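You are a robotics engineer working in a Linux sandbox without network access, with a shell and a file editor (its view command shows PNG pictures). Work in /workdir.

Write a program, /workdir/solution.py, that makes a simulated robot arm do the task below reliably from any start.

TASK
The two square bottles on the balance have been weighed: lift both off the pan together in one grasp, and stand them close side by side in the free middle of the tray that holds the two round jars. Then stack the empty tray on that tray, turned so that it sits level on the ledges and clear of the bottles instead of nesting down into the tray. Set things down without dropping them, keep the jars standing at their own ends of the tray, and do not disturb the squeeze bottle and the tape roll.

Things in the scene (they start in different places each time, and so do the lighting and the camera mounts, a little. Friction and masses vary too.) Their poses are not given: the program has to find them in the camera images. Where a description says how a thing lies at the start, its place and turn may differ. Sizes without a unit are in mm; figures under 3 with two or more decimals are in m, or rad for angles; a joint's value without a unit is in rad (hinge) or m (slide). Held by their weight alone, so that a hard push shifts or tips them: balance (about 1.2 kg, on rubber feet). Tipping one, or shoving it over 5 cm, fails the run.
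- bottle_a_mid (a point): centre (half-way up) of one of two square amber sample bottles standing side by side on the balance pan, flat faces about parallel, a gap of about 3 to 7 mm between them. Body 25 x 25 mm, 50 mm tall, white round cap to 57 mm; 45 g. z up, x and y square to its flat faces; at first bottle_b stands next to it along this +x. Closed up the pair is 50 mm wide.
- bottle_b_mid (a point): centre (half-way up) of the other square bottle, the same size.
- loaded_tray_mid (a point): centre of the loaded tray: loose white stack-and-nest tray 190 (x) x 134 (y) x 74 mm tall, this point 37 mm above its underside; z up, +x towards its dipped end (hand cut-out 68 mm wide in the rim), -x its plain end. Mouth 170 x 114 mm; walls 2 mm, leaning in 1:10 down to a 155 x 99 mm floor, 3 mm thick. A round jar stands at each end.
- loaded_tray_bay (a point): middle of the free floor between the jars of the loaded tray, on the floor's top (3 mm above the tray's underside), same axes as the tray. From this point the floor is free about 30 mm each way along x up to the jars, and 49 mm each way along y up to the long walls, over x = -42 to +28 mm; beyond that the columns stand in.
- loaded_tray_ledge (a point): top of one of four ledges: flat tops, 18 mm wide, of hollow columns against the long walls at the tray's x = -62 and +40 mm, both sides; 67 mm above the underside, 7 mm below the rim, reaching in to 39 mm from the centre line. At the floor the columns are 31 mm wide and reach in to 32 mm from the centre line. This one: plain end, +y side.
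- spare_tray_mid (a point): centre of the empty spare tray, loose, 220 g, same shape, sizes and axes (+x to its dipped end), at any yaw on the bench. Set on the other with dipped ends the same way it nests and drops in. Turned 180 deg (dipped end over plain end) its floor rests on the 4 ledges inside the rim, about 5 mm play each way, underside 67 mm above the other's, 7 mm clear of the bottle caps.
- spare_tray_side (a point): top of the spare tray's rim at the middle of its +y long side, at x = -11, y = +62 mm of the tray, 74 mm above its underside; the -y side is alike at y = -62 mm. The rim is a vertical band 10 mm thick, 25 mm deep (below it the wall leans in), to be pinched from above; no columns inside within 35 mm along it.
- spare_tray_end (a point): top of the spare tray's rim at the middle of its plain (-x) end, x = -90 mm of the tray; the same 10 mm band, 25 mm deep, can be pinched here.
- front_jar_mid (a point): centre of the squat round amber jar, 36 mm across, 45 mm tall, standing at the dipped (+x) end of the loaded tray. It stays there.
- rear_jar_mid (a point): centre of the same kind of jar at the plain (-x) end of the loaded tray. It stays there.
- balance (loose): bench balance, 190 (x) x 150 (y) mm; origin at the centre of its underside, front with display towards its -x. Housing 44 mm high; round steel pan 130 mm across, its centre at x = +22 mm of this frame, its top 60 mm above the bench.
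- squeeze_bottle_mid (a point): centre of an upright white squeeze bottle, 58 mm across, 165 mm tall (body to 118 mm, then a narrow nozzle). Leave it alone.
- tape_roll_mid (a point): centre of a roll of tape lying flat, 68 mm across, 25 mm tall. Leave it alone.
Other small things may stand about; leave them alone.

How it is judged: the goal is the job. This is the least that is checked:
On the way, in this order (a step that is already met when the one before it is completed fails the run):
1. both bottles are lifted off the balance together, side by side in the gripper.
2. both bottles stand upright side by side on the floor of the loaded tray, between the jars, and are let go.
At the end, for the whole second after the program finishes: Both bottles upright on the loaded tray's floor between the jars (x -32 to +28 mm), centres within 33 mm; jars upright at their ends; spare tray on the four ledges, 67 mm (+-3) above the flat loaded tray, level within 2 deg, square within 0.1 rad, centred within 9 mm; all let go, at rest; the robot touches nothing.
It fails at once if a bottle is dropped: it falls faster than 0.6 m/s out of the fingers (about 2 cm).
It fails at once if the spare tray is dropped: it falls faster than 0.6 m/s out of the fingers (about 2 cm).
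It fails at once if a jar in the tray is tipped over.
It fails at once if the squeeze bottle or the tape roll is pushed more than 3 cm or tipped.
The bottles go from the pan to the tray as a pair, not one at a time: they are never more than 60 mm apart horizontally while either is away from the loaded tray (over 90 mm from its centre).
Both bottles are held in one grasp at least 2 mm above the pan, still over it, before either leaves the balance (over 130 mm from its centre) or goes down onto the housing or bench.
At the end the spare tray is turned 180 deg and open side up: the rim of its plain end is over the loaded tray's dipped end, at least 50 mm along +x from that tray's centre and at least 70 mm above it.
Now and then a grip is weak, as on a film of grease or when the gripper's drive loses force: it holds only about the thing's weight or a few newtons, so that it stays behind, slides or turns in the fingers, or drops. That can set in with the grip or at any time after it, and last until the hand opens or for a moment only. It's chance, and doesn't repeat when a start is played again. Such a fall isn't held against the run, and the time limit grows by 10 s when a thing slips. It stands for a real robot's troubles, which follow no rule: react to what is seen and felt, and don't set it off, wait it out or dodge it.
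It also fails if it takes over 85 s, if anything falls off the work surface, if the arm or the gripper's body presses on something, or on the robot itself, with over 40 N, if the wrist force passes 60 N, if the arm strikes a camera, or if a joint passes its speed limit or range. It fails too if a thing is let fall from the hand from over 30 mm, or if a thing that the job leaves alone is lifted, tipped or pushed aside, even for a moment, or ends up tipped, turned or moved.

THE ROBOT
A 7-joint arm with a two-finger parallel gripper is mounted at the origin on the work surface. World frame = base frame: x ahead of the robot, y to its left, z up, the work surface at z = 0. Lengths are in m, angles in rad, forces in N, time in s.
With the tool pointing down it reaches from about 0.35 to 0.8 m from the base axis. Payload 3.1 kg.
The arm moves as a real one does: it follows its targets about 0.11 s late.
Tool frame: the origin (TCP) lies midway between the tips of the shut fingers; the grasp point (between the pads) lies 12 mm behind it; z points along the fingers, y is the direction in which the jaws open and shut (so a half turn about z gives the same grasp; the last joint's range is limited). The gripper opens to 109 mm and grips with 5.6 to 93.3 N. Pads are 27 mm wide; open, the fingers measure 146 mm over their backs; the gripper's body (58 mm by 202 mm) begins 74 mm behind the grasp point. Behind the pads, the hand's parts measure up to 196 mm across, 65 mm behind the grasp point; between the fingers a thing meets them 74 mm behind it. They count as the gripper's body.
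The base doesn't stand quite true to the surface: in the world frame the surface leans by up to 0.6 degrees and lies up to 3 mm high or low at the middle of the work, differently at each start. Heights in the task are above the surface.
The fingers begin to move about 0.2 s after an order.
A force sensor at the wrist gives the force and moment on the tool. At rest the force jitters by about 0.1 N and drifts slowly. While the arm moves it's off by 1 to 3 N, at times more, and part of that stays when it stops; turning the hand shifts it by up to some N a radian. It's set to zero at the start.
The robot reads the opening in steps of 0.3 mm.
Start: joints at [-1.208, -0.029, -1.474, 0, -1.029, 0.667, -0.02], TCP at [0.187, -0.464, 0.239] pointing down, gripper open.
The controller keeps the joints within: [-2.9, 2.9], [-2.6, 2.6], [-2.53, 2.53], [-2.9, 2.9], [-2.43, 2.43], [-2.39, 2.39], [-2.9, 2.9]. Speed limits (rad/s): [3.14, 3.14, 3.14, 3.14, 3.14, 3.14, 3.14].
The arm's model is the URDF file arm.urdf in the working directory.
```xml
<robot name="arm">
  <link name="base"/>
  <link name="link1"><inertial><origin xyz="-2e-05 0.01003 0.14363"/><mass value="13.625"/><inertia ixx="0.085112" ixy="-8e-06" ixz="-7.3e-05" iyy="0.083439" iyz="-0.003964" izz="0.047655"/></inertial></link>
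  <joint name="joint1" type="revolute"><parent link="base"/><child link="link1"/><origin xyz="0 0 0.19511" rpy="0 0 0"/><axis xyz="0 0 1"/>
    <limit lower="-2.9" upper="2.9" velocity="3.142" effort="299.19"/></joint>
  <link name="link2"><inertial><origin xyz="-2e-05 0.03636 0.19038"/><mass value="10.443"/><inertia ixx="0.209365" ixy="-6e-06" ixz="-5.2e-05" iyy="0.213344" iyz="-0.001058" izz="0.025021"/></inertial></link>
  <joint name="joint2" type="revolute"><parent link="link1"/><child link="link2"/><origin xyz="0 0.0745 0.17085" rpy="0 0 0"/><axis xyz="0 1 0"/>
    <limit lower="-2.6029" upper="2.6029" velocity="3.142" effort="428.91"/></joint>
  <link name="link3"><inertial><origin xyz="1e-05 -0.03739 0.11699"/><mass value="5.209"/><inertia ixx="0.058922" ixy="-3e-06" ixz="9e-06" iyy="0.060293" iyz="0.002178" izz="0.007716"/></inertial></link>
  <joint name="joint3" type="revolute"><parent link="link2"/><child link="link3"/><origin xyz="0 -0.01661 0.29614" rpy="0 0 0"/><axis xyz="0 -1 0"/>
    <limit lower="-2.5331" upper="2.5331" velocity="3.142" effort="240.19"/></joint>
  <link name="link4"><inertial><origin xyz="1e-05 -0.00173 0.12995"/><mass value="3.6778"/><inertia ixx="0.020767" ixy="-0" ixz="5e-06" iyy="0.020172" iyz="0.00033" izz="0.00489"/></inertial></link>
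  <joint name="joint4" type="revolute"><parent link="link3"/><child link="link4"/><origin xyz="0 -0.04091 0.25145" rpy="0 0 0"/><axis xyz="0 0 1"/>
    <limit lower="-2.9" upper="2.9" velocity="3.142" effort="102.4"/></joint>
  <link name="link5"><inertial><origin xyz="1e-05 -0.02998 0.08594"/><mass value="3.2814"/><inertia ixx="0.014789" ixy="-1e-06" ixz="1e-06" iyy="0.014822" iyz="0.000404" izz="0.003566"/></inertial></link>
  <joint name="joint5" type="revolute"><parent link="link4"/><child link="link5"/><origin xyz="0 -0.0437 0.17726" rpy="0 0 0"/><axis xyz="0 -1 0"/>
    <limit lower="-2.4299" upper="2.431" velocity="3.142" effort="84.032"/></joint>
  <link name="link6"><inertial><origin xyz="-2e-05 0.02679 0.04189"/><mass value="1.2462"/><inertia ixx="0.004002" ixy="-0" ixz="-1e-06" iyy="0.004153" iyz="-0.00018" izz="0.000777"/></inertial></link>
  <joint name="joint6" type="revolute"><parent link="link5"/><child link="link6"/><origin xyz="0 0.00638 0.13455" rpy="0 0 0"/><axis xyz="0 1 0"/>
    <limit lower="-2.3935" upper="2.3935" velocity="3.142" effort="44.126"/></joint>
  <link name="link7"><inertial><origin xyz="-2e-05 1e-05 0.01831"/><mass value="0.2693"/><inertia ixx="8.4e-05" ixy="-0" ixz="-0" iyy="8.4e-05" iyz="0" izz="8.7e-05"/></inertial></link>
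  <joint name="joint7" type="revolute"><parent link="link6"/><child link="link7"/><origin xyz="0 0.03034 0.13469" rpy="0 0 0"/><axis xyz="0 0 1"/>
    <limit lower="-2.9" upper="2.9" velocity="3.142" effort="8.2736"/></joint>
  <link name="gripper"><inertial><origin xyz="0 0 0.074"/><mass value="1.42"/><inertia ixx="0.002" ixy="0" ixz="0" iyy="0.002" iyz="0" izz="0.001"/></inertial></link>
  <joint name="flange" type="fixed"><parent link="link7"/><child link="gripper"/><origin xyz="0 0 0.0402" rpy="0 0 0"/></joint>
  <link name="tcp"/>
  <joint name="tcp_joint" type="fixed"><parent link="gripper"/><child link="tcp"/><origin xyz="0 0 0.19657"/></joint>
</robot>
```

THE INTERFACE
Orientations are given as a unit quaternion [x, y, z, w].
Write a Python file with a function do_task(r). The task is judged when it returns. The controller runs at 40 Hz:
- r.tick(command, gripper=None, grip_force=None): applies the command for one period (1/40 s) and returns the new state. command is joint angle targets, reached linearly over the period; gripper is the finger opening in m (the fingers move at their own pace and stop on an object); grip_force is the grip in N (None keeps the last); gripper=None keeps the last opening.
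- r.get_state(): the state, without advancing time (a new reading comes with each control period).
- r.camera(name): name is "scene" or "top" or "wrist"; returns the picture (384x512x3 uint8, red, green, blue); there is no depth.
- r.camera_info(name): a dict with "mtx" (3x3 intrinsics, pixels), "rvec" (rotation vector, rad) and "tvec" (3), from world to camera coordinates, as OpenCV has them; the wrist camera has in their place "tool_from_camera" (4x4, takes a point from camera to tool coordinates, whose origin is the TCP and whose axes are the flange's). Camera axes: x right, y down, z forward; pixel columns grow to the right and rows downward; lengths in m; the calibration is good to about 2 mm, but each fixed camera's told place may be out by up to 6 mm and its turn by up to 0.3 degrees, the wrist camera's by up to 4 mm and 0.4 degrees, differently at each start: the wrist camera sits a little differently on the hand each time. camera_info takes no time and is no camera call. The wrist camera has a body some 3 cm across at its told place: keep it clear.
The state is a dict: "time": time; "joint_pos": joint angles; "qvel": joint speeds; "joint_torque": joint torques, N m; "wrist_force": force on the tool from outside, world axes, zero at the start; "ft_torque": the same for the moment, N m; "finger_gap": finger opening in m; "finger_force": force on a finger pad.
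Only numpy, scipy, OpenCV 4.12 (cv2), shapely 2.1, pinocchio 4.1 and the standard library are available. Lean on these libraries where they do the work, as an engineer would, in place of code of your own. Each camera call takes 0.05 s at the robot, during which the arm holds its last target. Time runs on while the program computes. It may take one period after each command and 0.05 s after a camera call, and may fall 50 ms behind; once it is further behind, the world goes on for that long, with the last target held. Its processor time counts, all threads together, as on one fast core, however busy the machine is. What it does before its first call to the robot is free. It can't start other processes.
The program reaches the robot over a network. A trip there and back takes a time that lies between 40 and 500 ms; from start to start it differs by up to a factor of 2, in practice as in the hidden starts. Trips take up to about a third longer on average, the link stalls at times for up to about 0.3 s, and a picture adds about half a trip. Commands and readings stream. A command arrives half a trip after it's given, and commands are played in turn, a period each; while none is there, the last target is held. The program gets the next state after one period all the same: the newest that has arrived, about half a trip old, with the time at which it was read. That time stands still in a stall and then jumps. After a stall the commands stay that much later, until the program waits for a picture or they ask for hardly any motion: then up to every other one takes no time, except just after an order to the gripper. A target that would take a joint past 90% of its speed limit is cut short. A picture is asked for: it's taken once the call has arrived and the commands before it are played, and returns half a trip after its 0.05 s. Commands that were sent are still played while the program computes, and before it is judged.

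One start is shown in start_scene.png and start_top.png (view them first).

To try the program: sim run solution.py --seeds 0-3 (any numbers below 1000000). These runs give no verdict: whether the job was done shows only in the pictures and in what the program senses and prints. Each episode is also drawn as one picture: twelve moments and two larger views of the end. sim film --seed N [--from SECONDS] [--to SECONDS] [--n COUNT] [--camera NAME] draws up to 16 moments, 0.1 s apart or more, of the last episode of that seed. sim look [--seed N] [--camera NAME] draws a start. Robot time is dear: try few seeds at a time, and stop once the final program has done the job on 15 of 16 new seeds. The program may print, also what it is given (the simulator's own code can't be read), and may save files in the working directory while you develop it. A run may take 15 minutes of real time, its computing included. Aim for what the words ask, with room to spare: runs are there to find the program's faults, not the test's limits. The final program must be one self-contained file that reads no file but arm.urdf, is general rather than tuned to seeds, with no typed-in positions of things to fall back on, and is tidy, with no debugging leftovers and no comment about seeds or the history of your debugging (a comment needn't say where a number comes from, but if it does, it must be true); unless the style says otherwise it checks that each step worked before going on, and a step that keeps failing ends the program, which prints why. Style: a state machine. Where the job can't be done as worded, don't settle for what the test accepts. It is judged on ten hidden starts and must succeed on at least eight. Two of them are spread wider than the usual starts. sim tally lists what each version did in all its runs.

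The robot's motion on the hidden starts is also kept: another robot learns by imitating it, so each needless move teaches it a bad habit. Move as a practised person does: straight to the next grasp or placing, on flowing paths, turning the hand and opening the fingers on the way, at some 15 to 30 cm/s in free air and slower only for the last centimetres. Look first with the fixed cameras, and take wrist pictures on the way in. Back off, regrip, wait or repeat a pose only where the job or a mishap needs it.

View /workdir/start_scene.png

View /workdir/start_top.png

```bash
cd /workdir; ls -la; cat arm.urdf | head -80; sim --help; nproc; python -V
```

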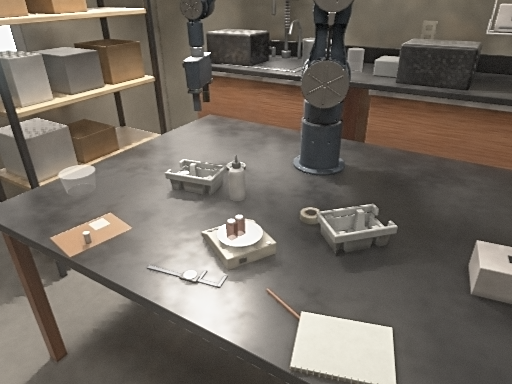

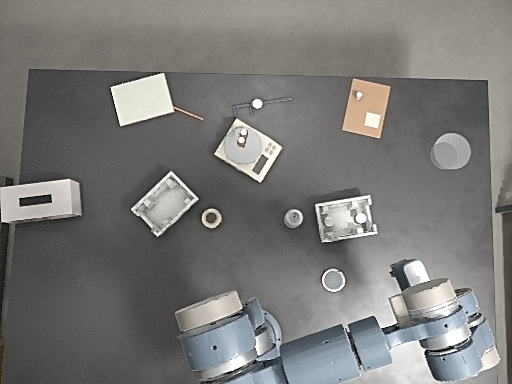

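```text
total 556
drwxr-xr-x  3 agent agent   4096 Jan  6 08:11 .
drwxr-xr-x 23 root  root    4096 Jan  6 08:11 ..
-rw-r--r--  1 agent agent   3497 Jan  1  1970 arm.urdf
drwxr-xr-x  2 agent agent   4096 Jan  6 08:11 pics
-rw-r--r--  1 agent agent 270013 Jan  1  1970 start_scene.png
-rw-r--r--  1 agent agent 278582 Jan  1  1970 start_top.png
<robot name="arm">
  <link name="base"/>
  <link name="link1"><inertial><origin xyz="-2e-05 0.01003 0.14363"/><mass value="13.625"/><inertia ixx="0.085112" ixy="-8e-06" ixz="-7.3e-05" iyy="0.083439" iyz="-0.003964" izz="0.047655"/></inertial></link>
  <joint name="joint1" type="revolute"><parent link="base"/><child link="link1"/><origin xyz="0 0 0.19511" rpy="0 0 0"/><axis xyz="0 0 1"/>
    <limit lower="-2.9" upper="2.9" velocity="3.142" effort="299.19"/></joint>
  <link name="link2"><inertial><origin xyz="-2e-05 0.03636 0.19038"/><mass value="10.443"/><inertia ixx="0.209365" ixy="-6e-06" ixz="-5.2e-05" iyy="0.213344" iyz="-0.001058" izz="0.025021"/></inertial></link>
  <joint name="joint2" type="revolute"><parent link="link1"/><child link="link2"/><origin xyz="0 0.0745 0.17085" rpy="0 0 0"/><axis xyz="0 1 0"/>
    <limit lower="-2.6029" upper="2.6029" velocity="3.142" effort="428.91"/></joint>
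  <link name="link3"><inertial><origin xyz="1e-05 -0.03739 0.11699"/><mass value="5.209"/><inertia ixx="0.058922" ixy="-3e-06" ixz="9e-06" iyy="0.060293" iyz="0.002178" izz="0.007716"/></inertial></link>
  <joint name="joint3" type="revolute"><parent link="link2"/><child link="link3"/><origin xyz="0 -0.01661 0.29614" rpy="0 0 0"/><axis xyz="0 -1 0"/>
    <limit lower="-2.5331" upper="2.5331" velocity="3.142" effort="240.19"/></joint>
  <link name="link4"><inertial><origin xyz="1e-05 -0.00173 0.12995"/><mass value="3.6778"/><inertia ixx="0.020767" ixy="-0" ixz="5e-06" iyy="0.020172" iyz="0.00033" izz="0.00489"/></inertial></link>
  <joint name="joint4" type="revolute"><parent link="link3"/><child link="link4"/><origin xyz="0 -0.04091 0.25145" rpy="0 0 0"/><axis xyz="0 0 1"/>
    <limit lower="-2.9" upper="2.9" velocity="3.142" effort="102.4"/></joint>
  <link name="link5"><inertial><origin xyz="1e-05 -0.02998 0.08594"/><mass value="3.2814"/><inertia ixx="0.014789" ixy="-1e-06" ixz="1e-06" iyy="0.014822" iyz="0.000404" izz="0.003566"/></inertial></link>
  <joint name="joint5" type="revolute"><parent link="link4"/><child link="link5"/><origin xyz="0 -0.0437 0.17726" rpy="0 0 0"/><axis xyz="0 -1 0"/>
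    <limit lower="-2.4299" upper="2.431" velocity="3.142" effort="84.032"/></joint>
  <link name="link6"><inertial><origin xyz="-2e-05 0.02679 0.04189"/><mass value="1.2462"/><inertia ixx="0.004002" ixy="-0" ixz="-1e-06" iyy="0.004153" iyz="-0.00018" izz="0.000777"/></inertial></link>
  <joint name="joint6" type="revolute"><parent link="link5"/><child link="link6"/><origin xyz="0 0.00638 0.13455" rpy="0 0 0"/><axis xyz="0 1 0"/>
    <limit lower="-2.3935" upper="2.3935" velocity="3.142" effort="44.126"/></joint>
  <link name="link7"><inertial><origin xyz="-2e-05 1e-05 0.01831"/><mass value="0.2693"/><inertia ixx="8.4e-05" ixy="-0" ixz="-0" iyy="8.4e-05" iyz="0" izz="8.7e-05"/></inertial></link>
  <joint name="joint7" type="revolute"><parent link="link6"/><child link="link7"/><origin xyz="0 0.03034 0.13469" rpy="0 0 0"/><axis xyz="0 0 1"/>
    <limit lower="-2.9" upper="2.9" velocity="3.142" effort="8.2736"/></joint>
  <link name="gripper"><inertial><origin xyz="0 0 0.074"/><mass value="1.42"/><inertia ixx="0.002" ixy="0" ixz="0" iyy="0.002" iyz="0" izz="0.001"/></inertial></link>
  <joint name="flange" type="fixed"><parent link="link7"/><child link="gripper"/><origin xyz="0 0 0.0402" rpy="0 0 0"/></joint>
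  <link name="tcp"/>
  <joint name="tcp_joint" type="fixed"><parent link="gripper"/><child link="tcp"/><origin xyz="0 0 0.19657"/></joint>
</robot>usage: sim [-h] {run,look,film,tally} ...

positional arguments:
  {run,look,film,tally}

options:
  -h, --help            show this help message and exit
4
Python 3.13.15
```

```bash
cd /workdir; for c in run look film tally; do sim $c --help; done; ls pics; sim tally
```

```text
usage: sim run [-h] [--seeds SEEDS] [--film] program

positional arguments:
  program

options:
  -h, --help     show this help message and exit
  --seeds SEEDS
  --film
usage: sim look [-h] [--seed SEED] [--camera CAMERA]

options:
  -h, --help       show this help message and exit
  --seed SEED
  --camera CAMERA
usage: sim film [-h] [--seed SEED] [--from START] [--to STOP] [--n N]
                [--camera CAMERA]

options:
  -h, --help       show this help message and exit
  --seed SEED
  --from START
  --to STOP
  --n N
  --camera CAMERA
usage: sim tally [-h] [program]

positional arguments:
  program

options:
  -h, --help  show this help message and exit
no runs yet
```

```bash
cd /workdir; for s in 0 1 2 3; do sim look --seed $s --camera top; done; sim look --seed 0 --camera wrist; sim look --seed 0; ls -la pics
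```

```text
picture: /workdir/pics/look_1.png
picture: /workdir/pics/look_2.png
picture: /workdir/pics/look_3.png
picture: /workdir/pics/look_4.png
picture: /workdir/pics/look_5.png
picture: /workdir/pics/look_6.png
total 1608
drwxr-xr-x 2 agent agent   4096 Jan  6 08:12 .
drwxr-xr-x 3 agent agent   4096 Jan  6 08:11 ..
-rw-r--r-- 1 agent agent 285920 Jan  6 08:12 look_1.png
-rw-r--r-- 1 agent agent 285696 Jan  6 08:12 look_2.png
-rw-r--r-- 1 agent agent 278476 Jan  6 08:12 look_3.png
-rw-r--r-- 1 agent agent 280557 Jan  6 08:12 look_4.png
-rw-r--r-- 1 agent agent 229520 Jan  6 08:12 look_5.png
-rw-r--r-- 1 agent agent 268242 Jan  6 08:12 look_6.png
```

```bash
cd /workdir; python -c "
import cv2,numpy as np
ims=[cv2.imread(f'pics/look_{i}.png') for i in range(1,7)]
print([i.shape for i in ims])
cv2.imwrite('/tmp/m.png',np.vstack([np.hstack(ims[:3]),np.hstack(ims[3:])]))
"
```

View /tmp/m.png

```text
[(384, 512, 3), (384, 512, 3), (384, 512, 3), (384, 512, 3), (384, 512, 3), (384, 512, 3)]
```

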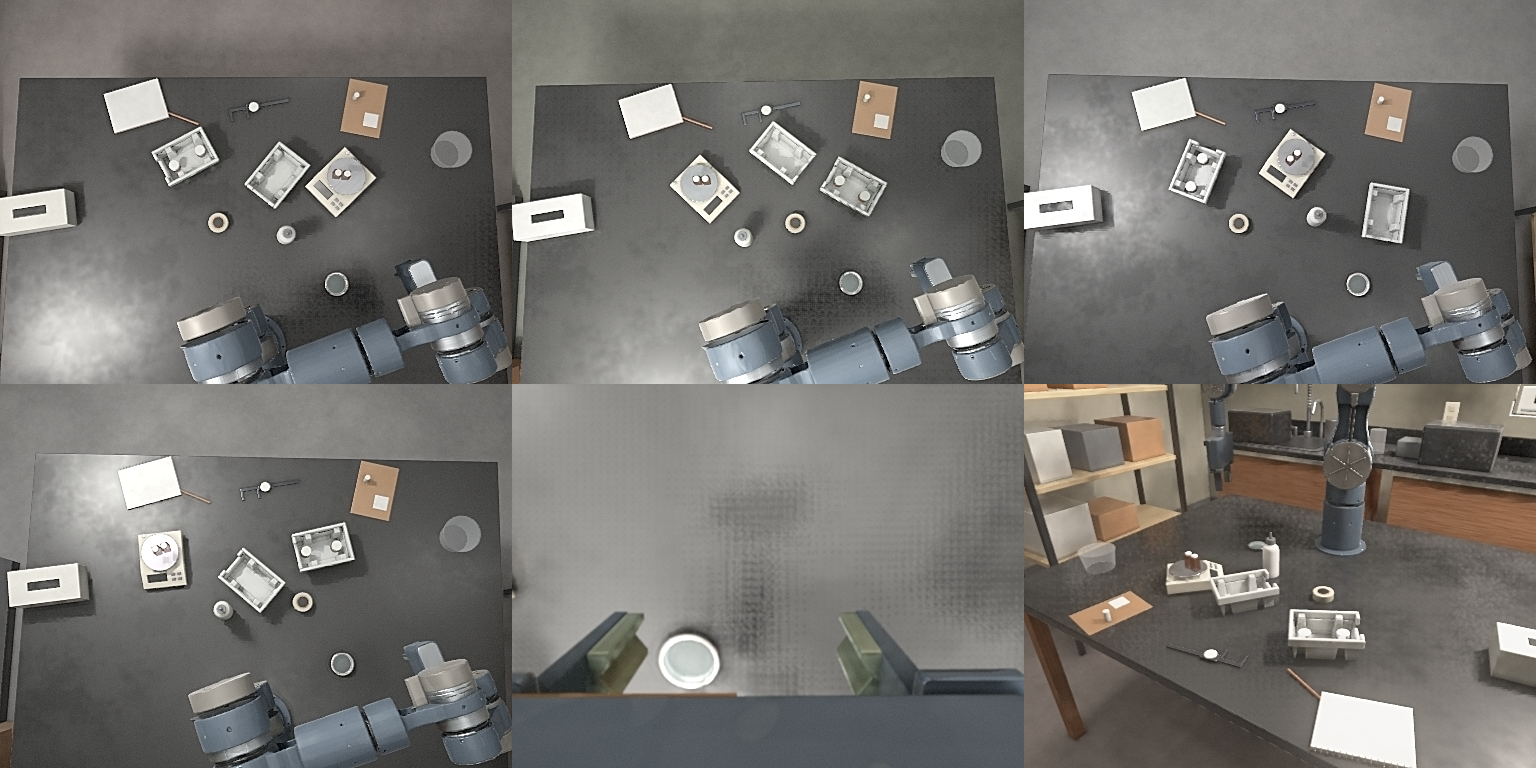

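```bash
cd /workdir; mkdir -p dev data; cat > dev/probe0.py <<'E'
import numpy as np, pickle, time, os
def do_task(r):
    d={}
    s=r.get_state(); print(s)
    for c in ("top","scene","wrist"):
        d[c+"_info"]=r.camera_info(c); print(c,d[c+"_info"])
        d[c]=r.camera(c); print(r.get_state()["time"])
    d["state"]=s
    q=np.array(s["joint_pos"])
    print([round(r.tick(q)["time"],3) for i in range(20)])
    n=len([f for f in os.listdir("/workdir/data") if f.startswith("p0_")])
    pickle.dump(d,open(f"/workdir/data/p0_{n}.pkl","wb"))
E
time sim run dev/probe0.py --seeds 0; ls data pics
```

```bash
cd /workdir; python -c "
import cv2,numpy as np
a=cv2.imread('pics/look_1.png')[100:260,130:400]
b=cv2.imread('pics/look_6.png')[130:290,110:380]
cv2.imwrite('/tmp/m.png',cv2.resize(np.vstack([a,b]),None,fx=4,fy=4,interpolation=cv2.INTER_CUBIC))
"
```

View /tmp/m.png

```text
seed 0: ran (2.33 s)
  peaks (forces smoothed over 0.04 s; joint_speed as a share of its limit): {'wrist_N': 2.43, 'joint_speed': 0.02}
  printed:
    {'time': 0.0, 'joint_pos': array([-1.20797840e+00, -2.20317556e-02, -1.48632688e+00,  1.39794040e-03,
           -1.03157714e+00,  6.67160462e-01, -1.99972483e-02]), 'qvel': array([-0.00299076, -0.00689032,  0.00367605, -0.00072592,  0.00528584,
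            0.00400992,  0.00067522]), 'joint_torque': array([-1.71470325e-01, -4.84836904e+01,  4.94204823e+01, -2.69640760e+00,
            3.68350376e+00, -6.50955800e-02,  2.89416950e-02]), 'wrist_force': array([0., 0., 0.]), 'ft_torque': array([-0.00350055, -0.00226429, -0.00526539]), 'finger_force': 0.0, 'finger_gap': 0.10929599999999999}
    top {'mtx': array([[464.45077541,   0.        , 260.68930252],
           [  0.        , 464.45077541, 201.42317412],
           [  0.        ,   0.        ,   1.        ]]), 'rvec': array([ 2.14350719, -2.15993531,  0.13662607]), 'tvec': array([-0.02104601,  0.49136271,  1.56753671])}
    0.125
    scene {'mtx': array([[384.45376192,   0.        , 255.20866225],
           [  0.        , 384.45376192, 192.65562804],
           [  0.        ,   0.        ,   1.        ]]), 'rvec': array([ 1.1424983 ,  2.04563259, -1.19141889]), 'tvec': array([ 0.25011981, -0.12439201,  1.62711816])}
    0.2917
    wrist {'mtx': array([[337.01308403,   0.        , 254.56668738],
           [  0.        , 337.01308403, 189.7379403 ],
           [  0.        ,   0.        ,   1.        ]]), 'tool_from_camera': array([[ 8.38384177e-04,  9.59243972e-01,  2.82577951e-01,
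            -8.40597050e-02],
           [-9.99999423e-01,  9.94035414e-04, -4.07458492e-04,
            -1.54446852e-02],
           [-6.71744593e-04, -2.82577447e-01,  9.59244252e-01,
            -1.77389031e-01],
           [ 0.00000000e+00,  0.00000000e+00,  0.00000000e+00,
             1.00000000e+00]])}
    0.45
    [0.475, 0.5, 0.525, 0.55, 0.575, 0.6, 0.625, 0.65, 0.675, 0.7, 0.725, 0.75, 0.775, 0.8, 0.825, 0.85, 0.875, 0.9, 0.925, 0.95]
seed 0 drawn, picture: /workdir/pics/film_1_0.png
1 run
data:
p0_0.pkl

pics:
film_1_0.png
look_1.png
look_2.png
look_3.png
look_4.png
look_5.png
look_6.png

real	0m7.946s
user	0m0.027s
sys	0m0.008s
```

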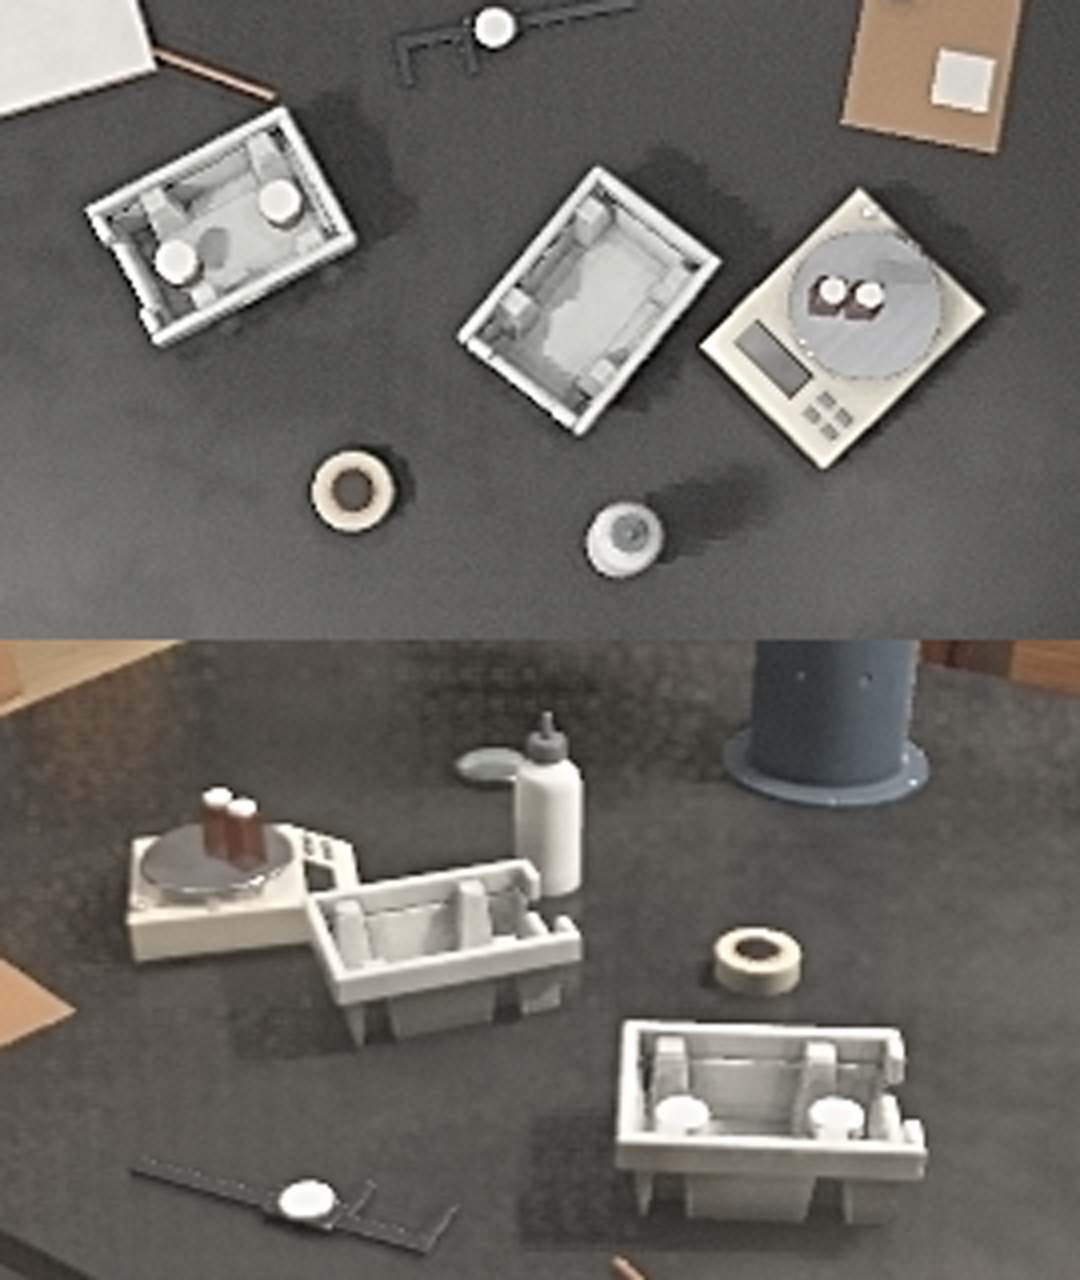

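```bash
cd /workdir; mkdir -p data/look; time (for s in $(seq 0 47); do for c in top scene; do p=$(sim look --seed $s --camera $c | awk '{print $2}'); mv $p data/look/${c}_$s.png; done; done)
python -c "
import cv2,numpy as np
ims=[cv2.imread(f'data/look/top_{i}.png')[70:300,90:440] for i in range(4,28)]
cv2.imwrite('/tmp/m.png',np.vstack([np.hstack(ims[i:i+4]) for i in range(0,24,4)]))
"
```

View /tmp/m.png

```text

real	2m12.466s
user	0m2.809s
sys	0m0.869s
```

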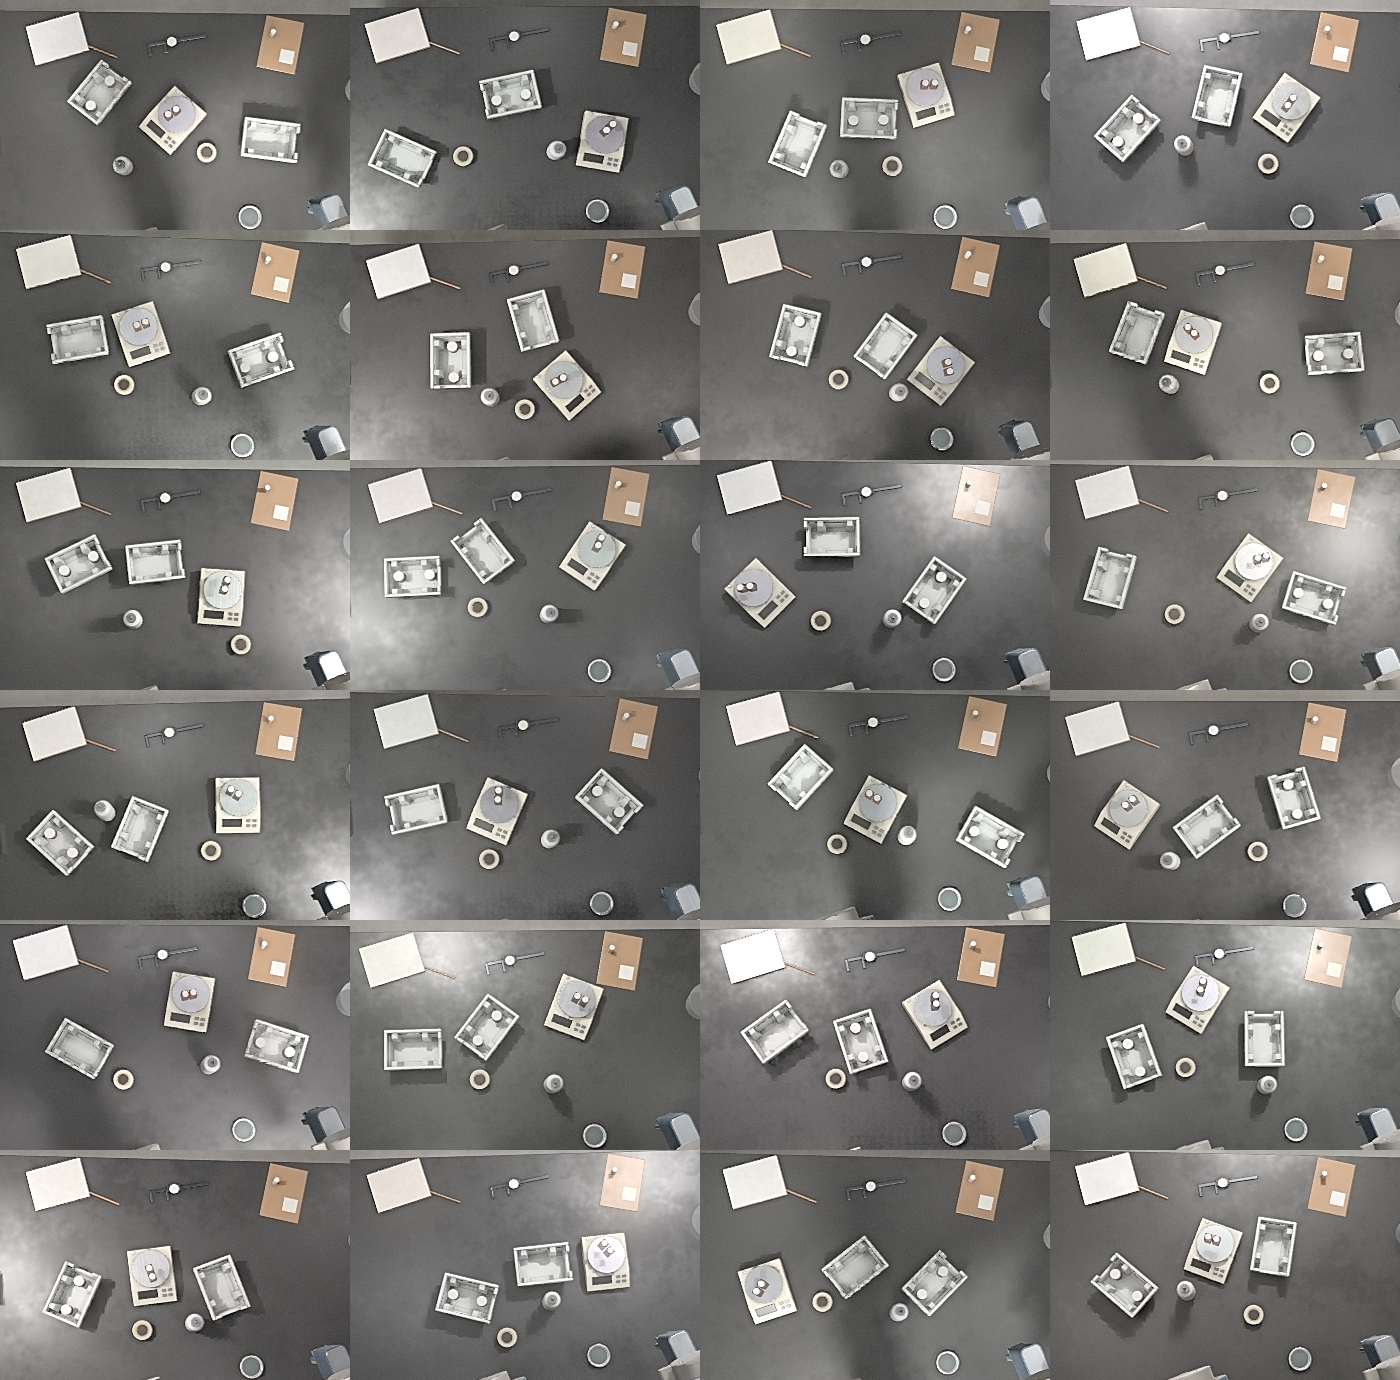

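```bash
cd /workdir; cat > dev/probe1.py <<'E'
import numpy as np, pickle, time, os, cv2, pinocchio as pin
m=pin.buildModelFromUrdf("arm.urdf"); D=m.createData(); F=m.getFrameId("tcp")
def fk(q):
    pin.framesForwardKinematics(m,D,q); return D.oMf[F].homogeneous.copy()
def Rd(y):
    c,s=np.cos(y),np.sin(y); return np.array([[c,s,0],[s,-c,0],[0,0,-1.]])
def ik(p,q):
    q=q.copy(); q[5]=0.667+1.3*(np.hypot(p[0],p[1])-0.5); fr=[0,1,2,3,4,6]
    for i in range(20):
        T=fk(q); e=np.r_[p[:3]-T[:3,3],pin.log3(Rd(p[3])@T[:3,:3].T)]
        if np.abs(e).max()<1e-6: break
        J=pin.computeFrameJacobian(m,D,q,F,pin.LOCAL_WORLD_ALIGNED)
        q[fr]+=np.linalg.solve(J[:,fr],e)
    return q
def do_task(r):
    s=r.get_state(); q=np.array(s["joint_pos"]); T=fk(q); print(T)
    cur=np.r_[T[:3,3],np.arctan2(T[1,0],T[0,0])]
    d={"pics":[],"log":[]}
    for c in("top","scene","wrist"): d[c+"_info"]=r.camera_info(c)
    d["top"]=r.camera("top"); d["scene"]=r.camera("scene")
    i=d["top_info"]; R=cv2.Rodrigues(i["rvec"])[0]; C=-R.T@i["tvec"]
    def bp(u,v,z):
        w=R.T@np.linalg.solve(i["mtx"],[130+u/4-.375,100+v/4-.375,1]); return (C+w*(z-C[2])/w[2])[:2]
    def go(p,g=None):
        nonlocal cur,q
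        p=np.array(p); n=int(40*max(0.6,np.linalg.norm(p[:3]-cur[:3])/0.22,abs(p[3]-cur[3])/1.0))
        for k in range(1,n+9):
            u=min(1,k/n); u=u**3*(10-15*u+6*u*u); q=ik(cur+(p-cur)*u,q); st=r.tick(q,gripper=g); d["log"].append((q.copy(),st))
        cur=p
    def snap(tag,sc=False):
        im=r.camera("wrist"); st=r.get_state(); e=dict(tag=tag,im=im,st=st,T=fk(st["joint_pos"]),cmd=cur.copy())
        if sc: e["scene"]=r.camera("scene")
        d["pics"].append(e); print(tag,np.round(cur,4),np.round(e["T"][:3,3]-cur[:3],5),np.round(q,2),st["finger_gap"],st["wrist_force"])
    def near(a,per=np.pi): return a+per*np.round((cur[3]-a)/per)
    ang=lambda v:np.arctan2(v[1],v[0])
    a,b=bp(833,291,.117),bp(870,295,.117); c=(a+b)/2; y=near(ang(b-a)+np.pi/2)
    go([*c,.22,y],.08); snap("bot22",True)
    go([*c,.16,y]); snap("bot16")
    a,b=bp(460,338,.074),bp(722,262,.074); c=(a+b)/2; y=near(ang(bp(598,167,.074)-a))
    n=np.array([-np.sin(y),np.cos(y)])
    go([*c,.2,y],.05); snap("sp20c",True)
    go([*(c+.062*n),.15,y],.04); snap("sp15+")
    go([*(c-.062*n),.15,y],.01); snap("sp15-",True)
    a,b=bp(87,210,.074),bp(357,243,.074); c=(a+b)/2; y=near(ang(bp(283,107,.074)-a))
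    go([*c,.2,y],.05); snap("ld20")
    go([*c,.13,y]); snap("ld13",True)
    go([.75,.33,.25,y+1.0],.056); snap("show",True)
    pickle.dump(d,open("/workdir/data/p1.pkl","wb"))
E
sim run dev/probe1.py --seeds 0; python -c "
import pickle,cv2,numpy as np
d=pickle.load(open('data/p1.pkl','rb'))
ims=[p['im'] for p in d['pics']]+[d['pics'][-1]['scene']]
cv2.imwrite('/tmp/m.png',np.vstack([np.hstack(ims[i:i+3]) for i in range(0,9,3)])[...,::-1])
"
```

View /tmp/m.png

```text
seed 0: stopped at 11.11 s: joint 7 passed its speed limit (11.11 s)
  peaks (forces smoothed over 0.04 s; joint_speed as a share of its limit): {'wrist_N': 38.19, 'joint_speed': 1.14}
  printed:
    [[-0.37361744  0.9275614  -0.0063125   0.18486805]
     [ 0.92733585  0.37366634  0.02053498 -0.45689532]
     [ 0.02140622  0.00181842 -0.99976921  0.22875557]
     [ 0.          0.          0.          1.        ]]
    bot22 [ 0.5724 -0.2945  0.22    3.0235] [-6.0e-04  9.0e-05 -5.3e-04] [-0.49  0.4  -1.07 -0.   -0.81  0.85 -0.37] 0.08004 [-3.83677168 -1.18606027 -0.69433532]
    bot16 [ 0.5724 -0.2945  0.16    3.0235] [ 0.00012 -0.00021  0.00053] [-0.49  0.39 -1.22  0.   -0.67  0.85 -0.37] 0.08004 [-4.0248656  -0.82754155 -1.10465257]
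    sp20c [ 0.5766 -0.0823  0.2     2.4642] [ 0.00029 -0.00038  0.00076] [-0.16  0.2  -1.34 -0.   -0.82  0.77  0.52] 0.049956 [-1.83525164 -0.1400314  -0.55958162]
    sp15+ [ 0.5378 -0.1306  0.15    2.4642] [-0.00017 -0.00022 -0.00032] [-0.26  0.12 -1.54  0.   -0.74  0.74  0.42] 0.04002 [-2.37039973  0.4292465  -0.84683608]
    sp15- [ 0.6155 -0.0339  0.15    2.4642] [-3.0e-04  7.0e-05 -1.3e-04] [-0.07  0.31 -1.34  0.   -0.67  0.82  0.61] 0.009936 [-2.18466966  0.3655014  -0.14487056]
    ld20 [0.6426 0.231  0.2    2.0624] [-0.00036 -0.00052 -0.00082] [ 0.33  0.53 -0.96  0.   -0.74  0.9   1.41] 0.049956 [-0.61029973  0.12259135 -0.78088689]
    ld13 [0.6426 0.231  0.13   2.0624] [ 0.0003  -0.00028  0.00055] [ 0.33  0.53 -1.13 -0.   -0.58  0.9   1.41] 0.049956 [-1.01628776  0.20330446 -0.81017382]
seed 0 drawn, picture: /workdir/pics/film_2_0.png
1 run
Traceback (most recent call last):
  File "<string>", line 3, in <module>
    d=pickle.load(open('data/p1.pkl','rb'))
                  ~~~~^^^^^^^^^^^^^^^^^^^^
FileNotFoundError: [Errno 2] No such file or directory: 'data/p1.pkl'
```

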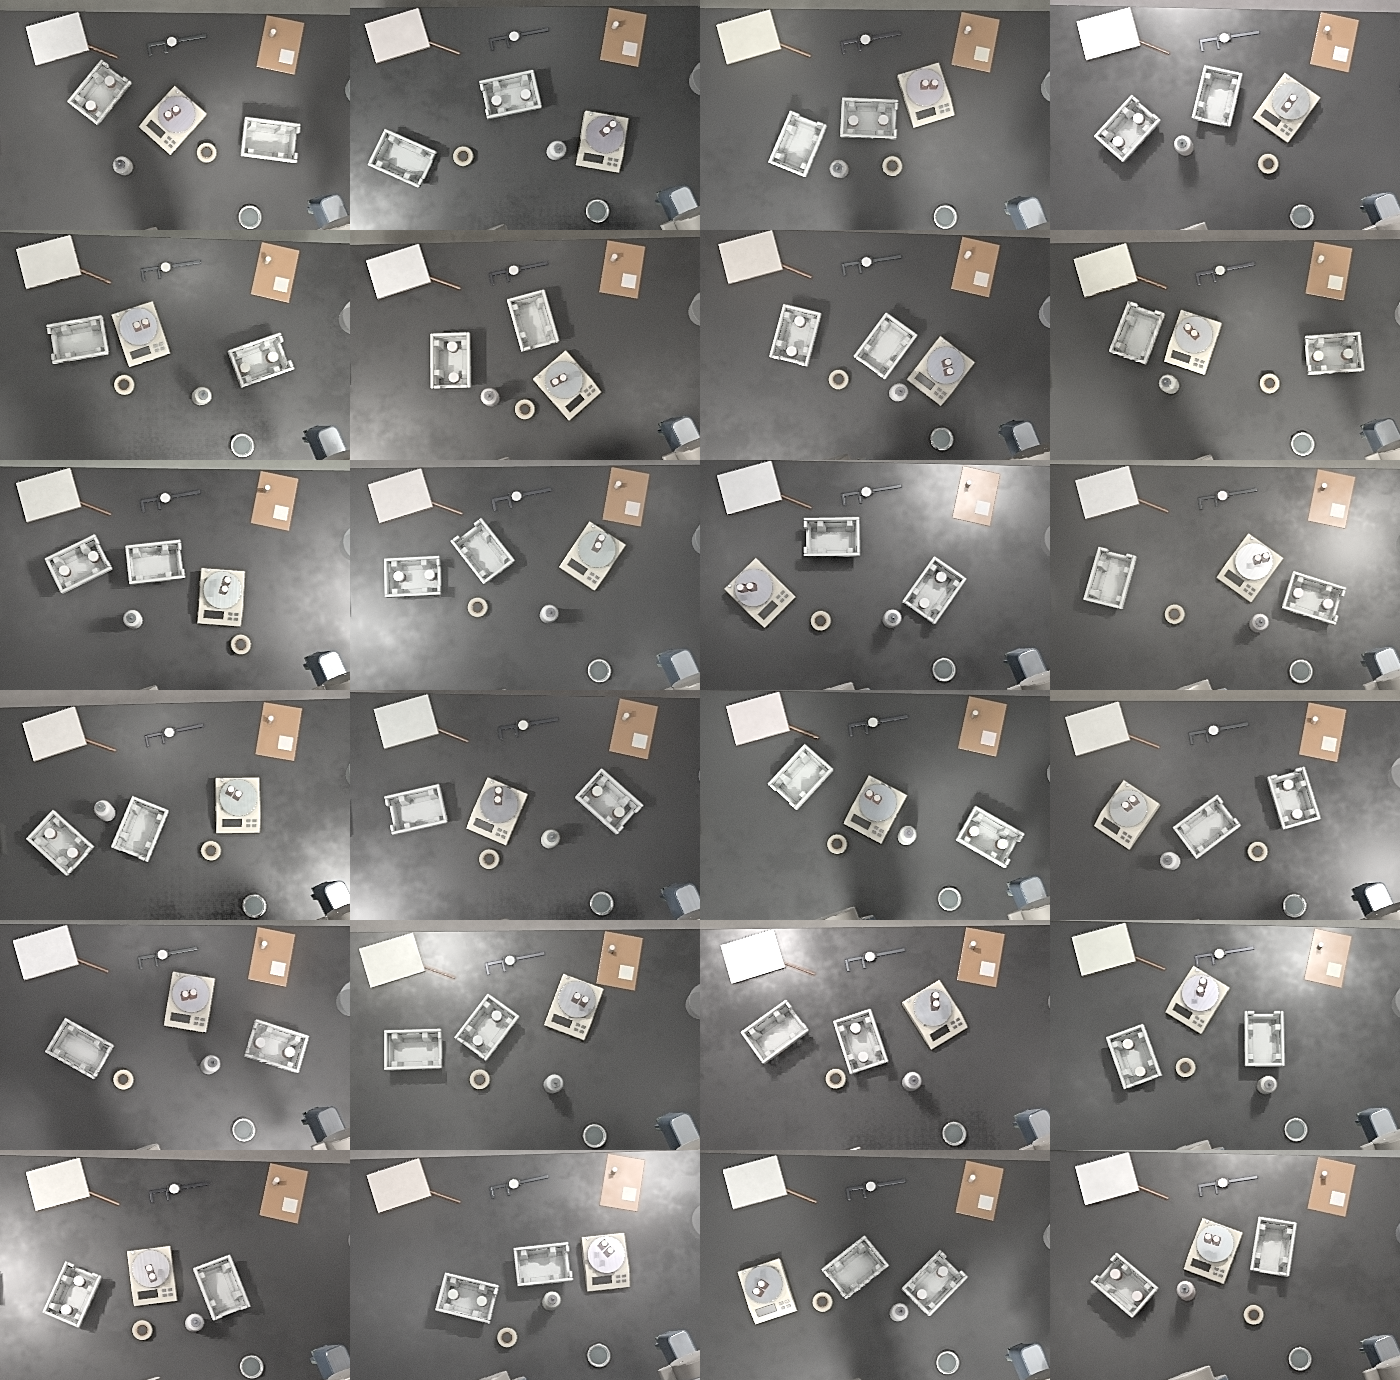

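```bash
cd /workdir; python - <<'E'
s=open('dev/probe1.py').read()
s=s.replace('q=q.copy(); q[5]=0.667+1.3*(np.hypot(p[0],p[1])-0.5); fr=[0,1,2,3,4,6]','q=q.copy(); A=np.array([0,0,-.698,0,1,0,0.])')
s=s.replace('q[fr]+=np.linalg.solve(J[:,fr],e)','q+=np.linalg.solve(np.vstack([J,A]),np.r_[e,-A@q])')
s=s.replace('go([.75,.33,.25,y+1.0],.056)','go([.68,.28,.22,y+1.0],.056)')
s=s.replace('d["pics"].append(e);','d["pics"].append(e); pickle.dump(d,open("/workdir/data/p1.pkl","wb"));')
open('dev/probe1.py','w').write(s)
exec(s)
q=np.array([-1.208, -0.029, -1.474, 0, -1.029, 0.667, -0.02])
for z in(.03,.15,.3):
  q1=q
  for r in(.5,.4,.3,.5,.6,.7,.75,.8):
    q1=ik(np.array([r*.37,-r*.93,z,1.95]),q1); print(z,r,q1.round(2))
E
sim run dev/probe1.py --seeds 0; python -c "
import pickle,cv2,numpy as np
d=pickle.load(open('data/p1.pkl','rb'))
ims=[p['im'] for p in d['pics']]+[d['pics'][-1]['scene']]
cv2.imwrite('/tmp/m.png',np.vstack([np.hstack(ims[i:i+3]) for i in range(0,9,3)])[...,::-1])
"
```

View /tmp/m.png

```text
0.03 0.5 [-1.21  0.23 -1.62 -0.   -1.13  0.16 -0.02]
0.03 0.4 [-1.22 -0.01 -1.88 -0.   -1.31 -0.04 -0.03]
0.03 0.3 [-1.23 -0.3  -2.14 -0.   -1.49 -0.2  -0.03]
0.03 0.5 [-1.21  0.23 -1.62  0.   -1.13  0.16 -0.02]
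0.03 0.6 [-1.21  0.47 -1.35  0.   -0.94  0.39 -0.02]
0.03 0.7 [-1.21  0.73 -1.03 -0.   -0.72  0.66 -0.01]
0.03 0.75 [-1.21  0.87 -0.85  0.   -0.59  0.83 -0.01]
0.03 0.8 [-1.2   1.06 -0.61 -0.   -0.43  1.04 -0.01]
0.15 0.5 [-1.21  0.05 -1.56 -0.   -1.09  0.44 -0.02]
0.15 0.4 [-1.22 -0.23 -1.81 -0.   -1.26  0.3  -0.03]
0.15 0.3 [-1.23 -0.56 -2.05 -0.   -1.43  0.23 -0.03]
0.15 0.5 [-1.21  0.05 -1.56  0.   -1.09  0.44 -0.02]
0.15 0.6 [-1.21  0.32 -1.29  0.   -0.9   0.63 -0.02]
0.15 0.7 [-1.21  0.6  -0.98 -0.   -0.68  0.88 -0.01]
0.15 0.75 [-1.21  0.77 -0.78  0.   -0.55  1.05 -0.01]
0.15 0.8 [-1.2   0.97 -0.53 -0.   -0.37  1.27 -0.01]
0.3 0.5 [-1.21 -0.06 -1.39 -0.   -0.97  0.84 -0.02]
0.3 0.4 [-1.22 -0.35 -1.62 -0.   -1.13  0.74 -0.03]
0.3 0.3 [-1.23 -0.66 -1.81 -0.   -1.27  0.72 -0.03]
0.3 0.5 [-1.21 -0.06 -1.39 -0.   -0.97  0.84 -0.02]
0.3 0.6 [-1.21  0.23 -1.13  0.   -0.79  1.   -0.02]
0.3 0.7 [-1.21  0.55 -0.79 -0.   -0.55  1.25 -0.01]
0.3 0.75 [-1.21  0.75 -0.56  0.   -0.39  1.43 -0.01]
0.3 0.8 [-1.2   1.11 -0.12  0.   -0.09  1.82 -0.01]
seed 0: ran (12.85 s)
  peaks (forces smoothed over 0.04 s; joint_speed as a share of its limit): {'wrist_N': 3.51, 'joint_speed': 0.55}
  printed:
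    [[-0.37361744  0.9275614  -0.0063125   0.18486805]
     [ 0.92733585  0.37366634  0.02053498 -0.45689532]
     [ 0.02140622  0.00181842 -0.99976921  0.22875557]
     [ 0.          0.          0.          1.        ]]
    bot22 [ 0.5724 -0.2945  0.22    3.0235] [-0.00068 -0.0003  -0.     ] [-0.49  0.39 -1.1  -0.   -0.77  0.89 -0.37] 0.08004 [-3.87135982 -1.14958855 -0.69805459]
    bot16 [ 0.5724 -0.2945  0.16    3.0235] [-0.00022  0.00011 -0.00048] [-0.49  0.43 -1.16  0.   -0.81  0.75 -0.37] 0.08004 [-3.93591025 -0.90618759 -0.9469602 ]
    sp20c [ 0.5766 -0.0823  0.2     2.4642] [ 0.00073 -0.00035  0.00122] [-0.16  0.23 -1.3  -0.   -0.91  0.71  0.52] 0.049956 [-1.769815   -0.14425164 -0.56759822]
    sp15+ [ 0.5378 -0.1306  0.15    2.4642] [-0.00031 -0.00017 -0.00017] [-0.26  0.19 -1.42  0.   -0.99  0.53  0.42] 0.04002 [-2.28931182  0.46684848 -0.60557499]
    sp15- [ 0.6155 -0.0339  0.15    2.4642] [-0.00055 -0.00016 -0.00018] [-0.07  0.36 -1.25 -0.   -0.87  0.67  0.61] 0.009936 [-2.23390992  0.23159768 -0.2343718 ]
    ld20 [0.6426 0.231  0.2    2.0624] [-0.00037 -0.00053 -0.00035] [ 0.33  0.52 -0.99  0.   -0.69  0.94  1.41] 0.049956 [-0.58757297  0.11994375 -0.71519163]
    ld13 [0.6426 0.231  0.13   2.0624] [ 2.2e-04 -3.4e-04  1.0e-05] [ 0.33  0.57 -1.05  0.   -0.73  0.79  1.41] 0.049956 [-0.63406222  0.24952013 -0.64833949]
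    show [0.68   0.28   0.22   3.0624] [-0.0003  -0.00044 -0.00016] [ 0.38  0.68 -0.77 -0.   -0.54  1.15  0.46] 0.056027999999999994 [-3.96635784 -1.28446064 -0.3619981 ]
seed 0 drawn, picture: /workdir/pics/film_3_0.png
1 run
```

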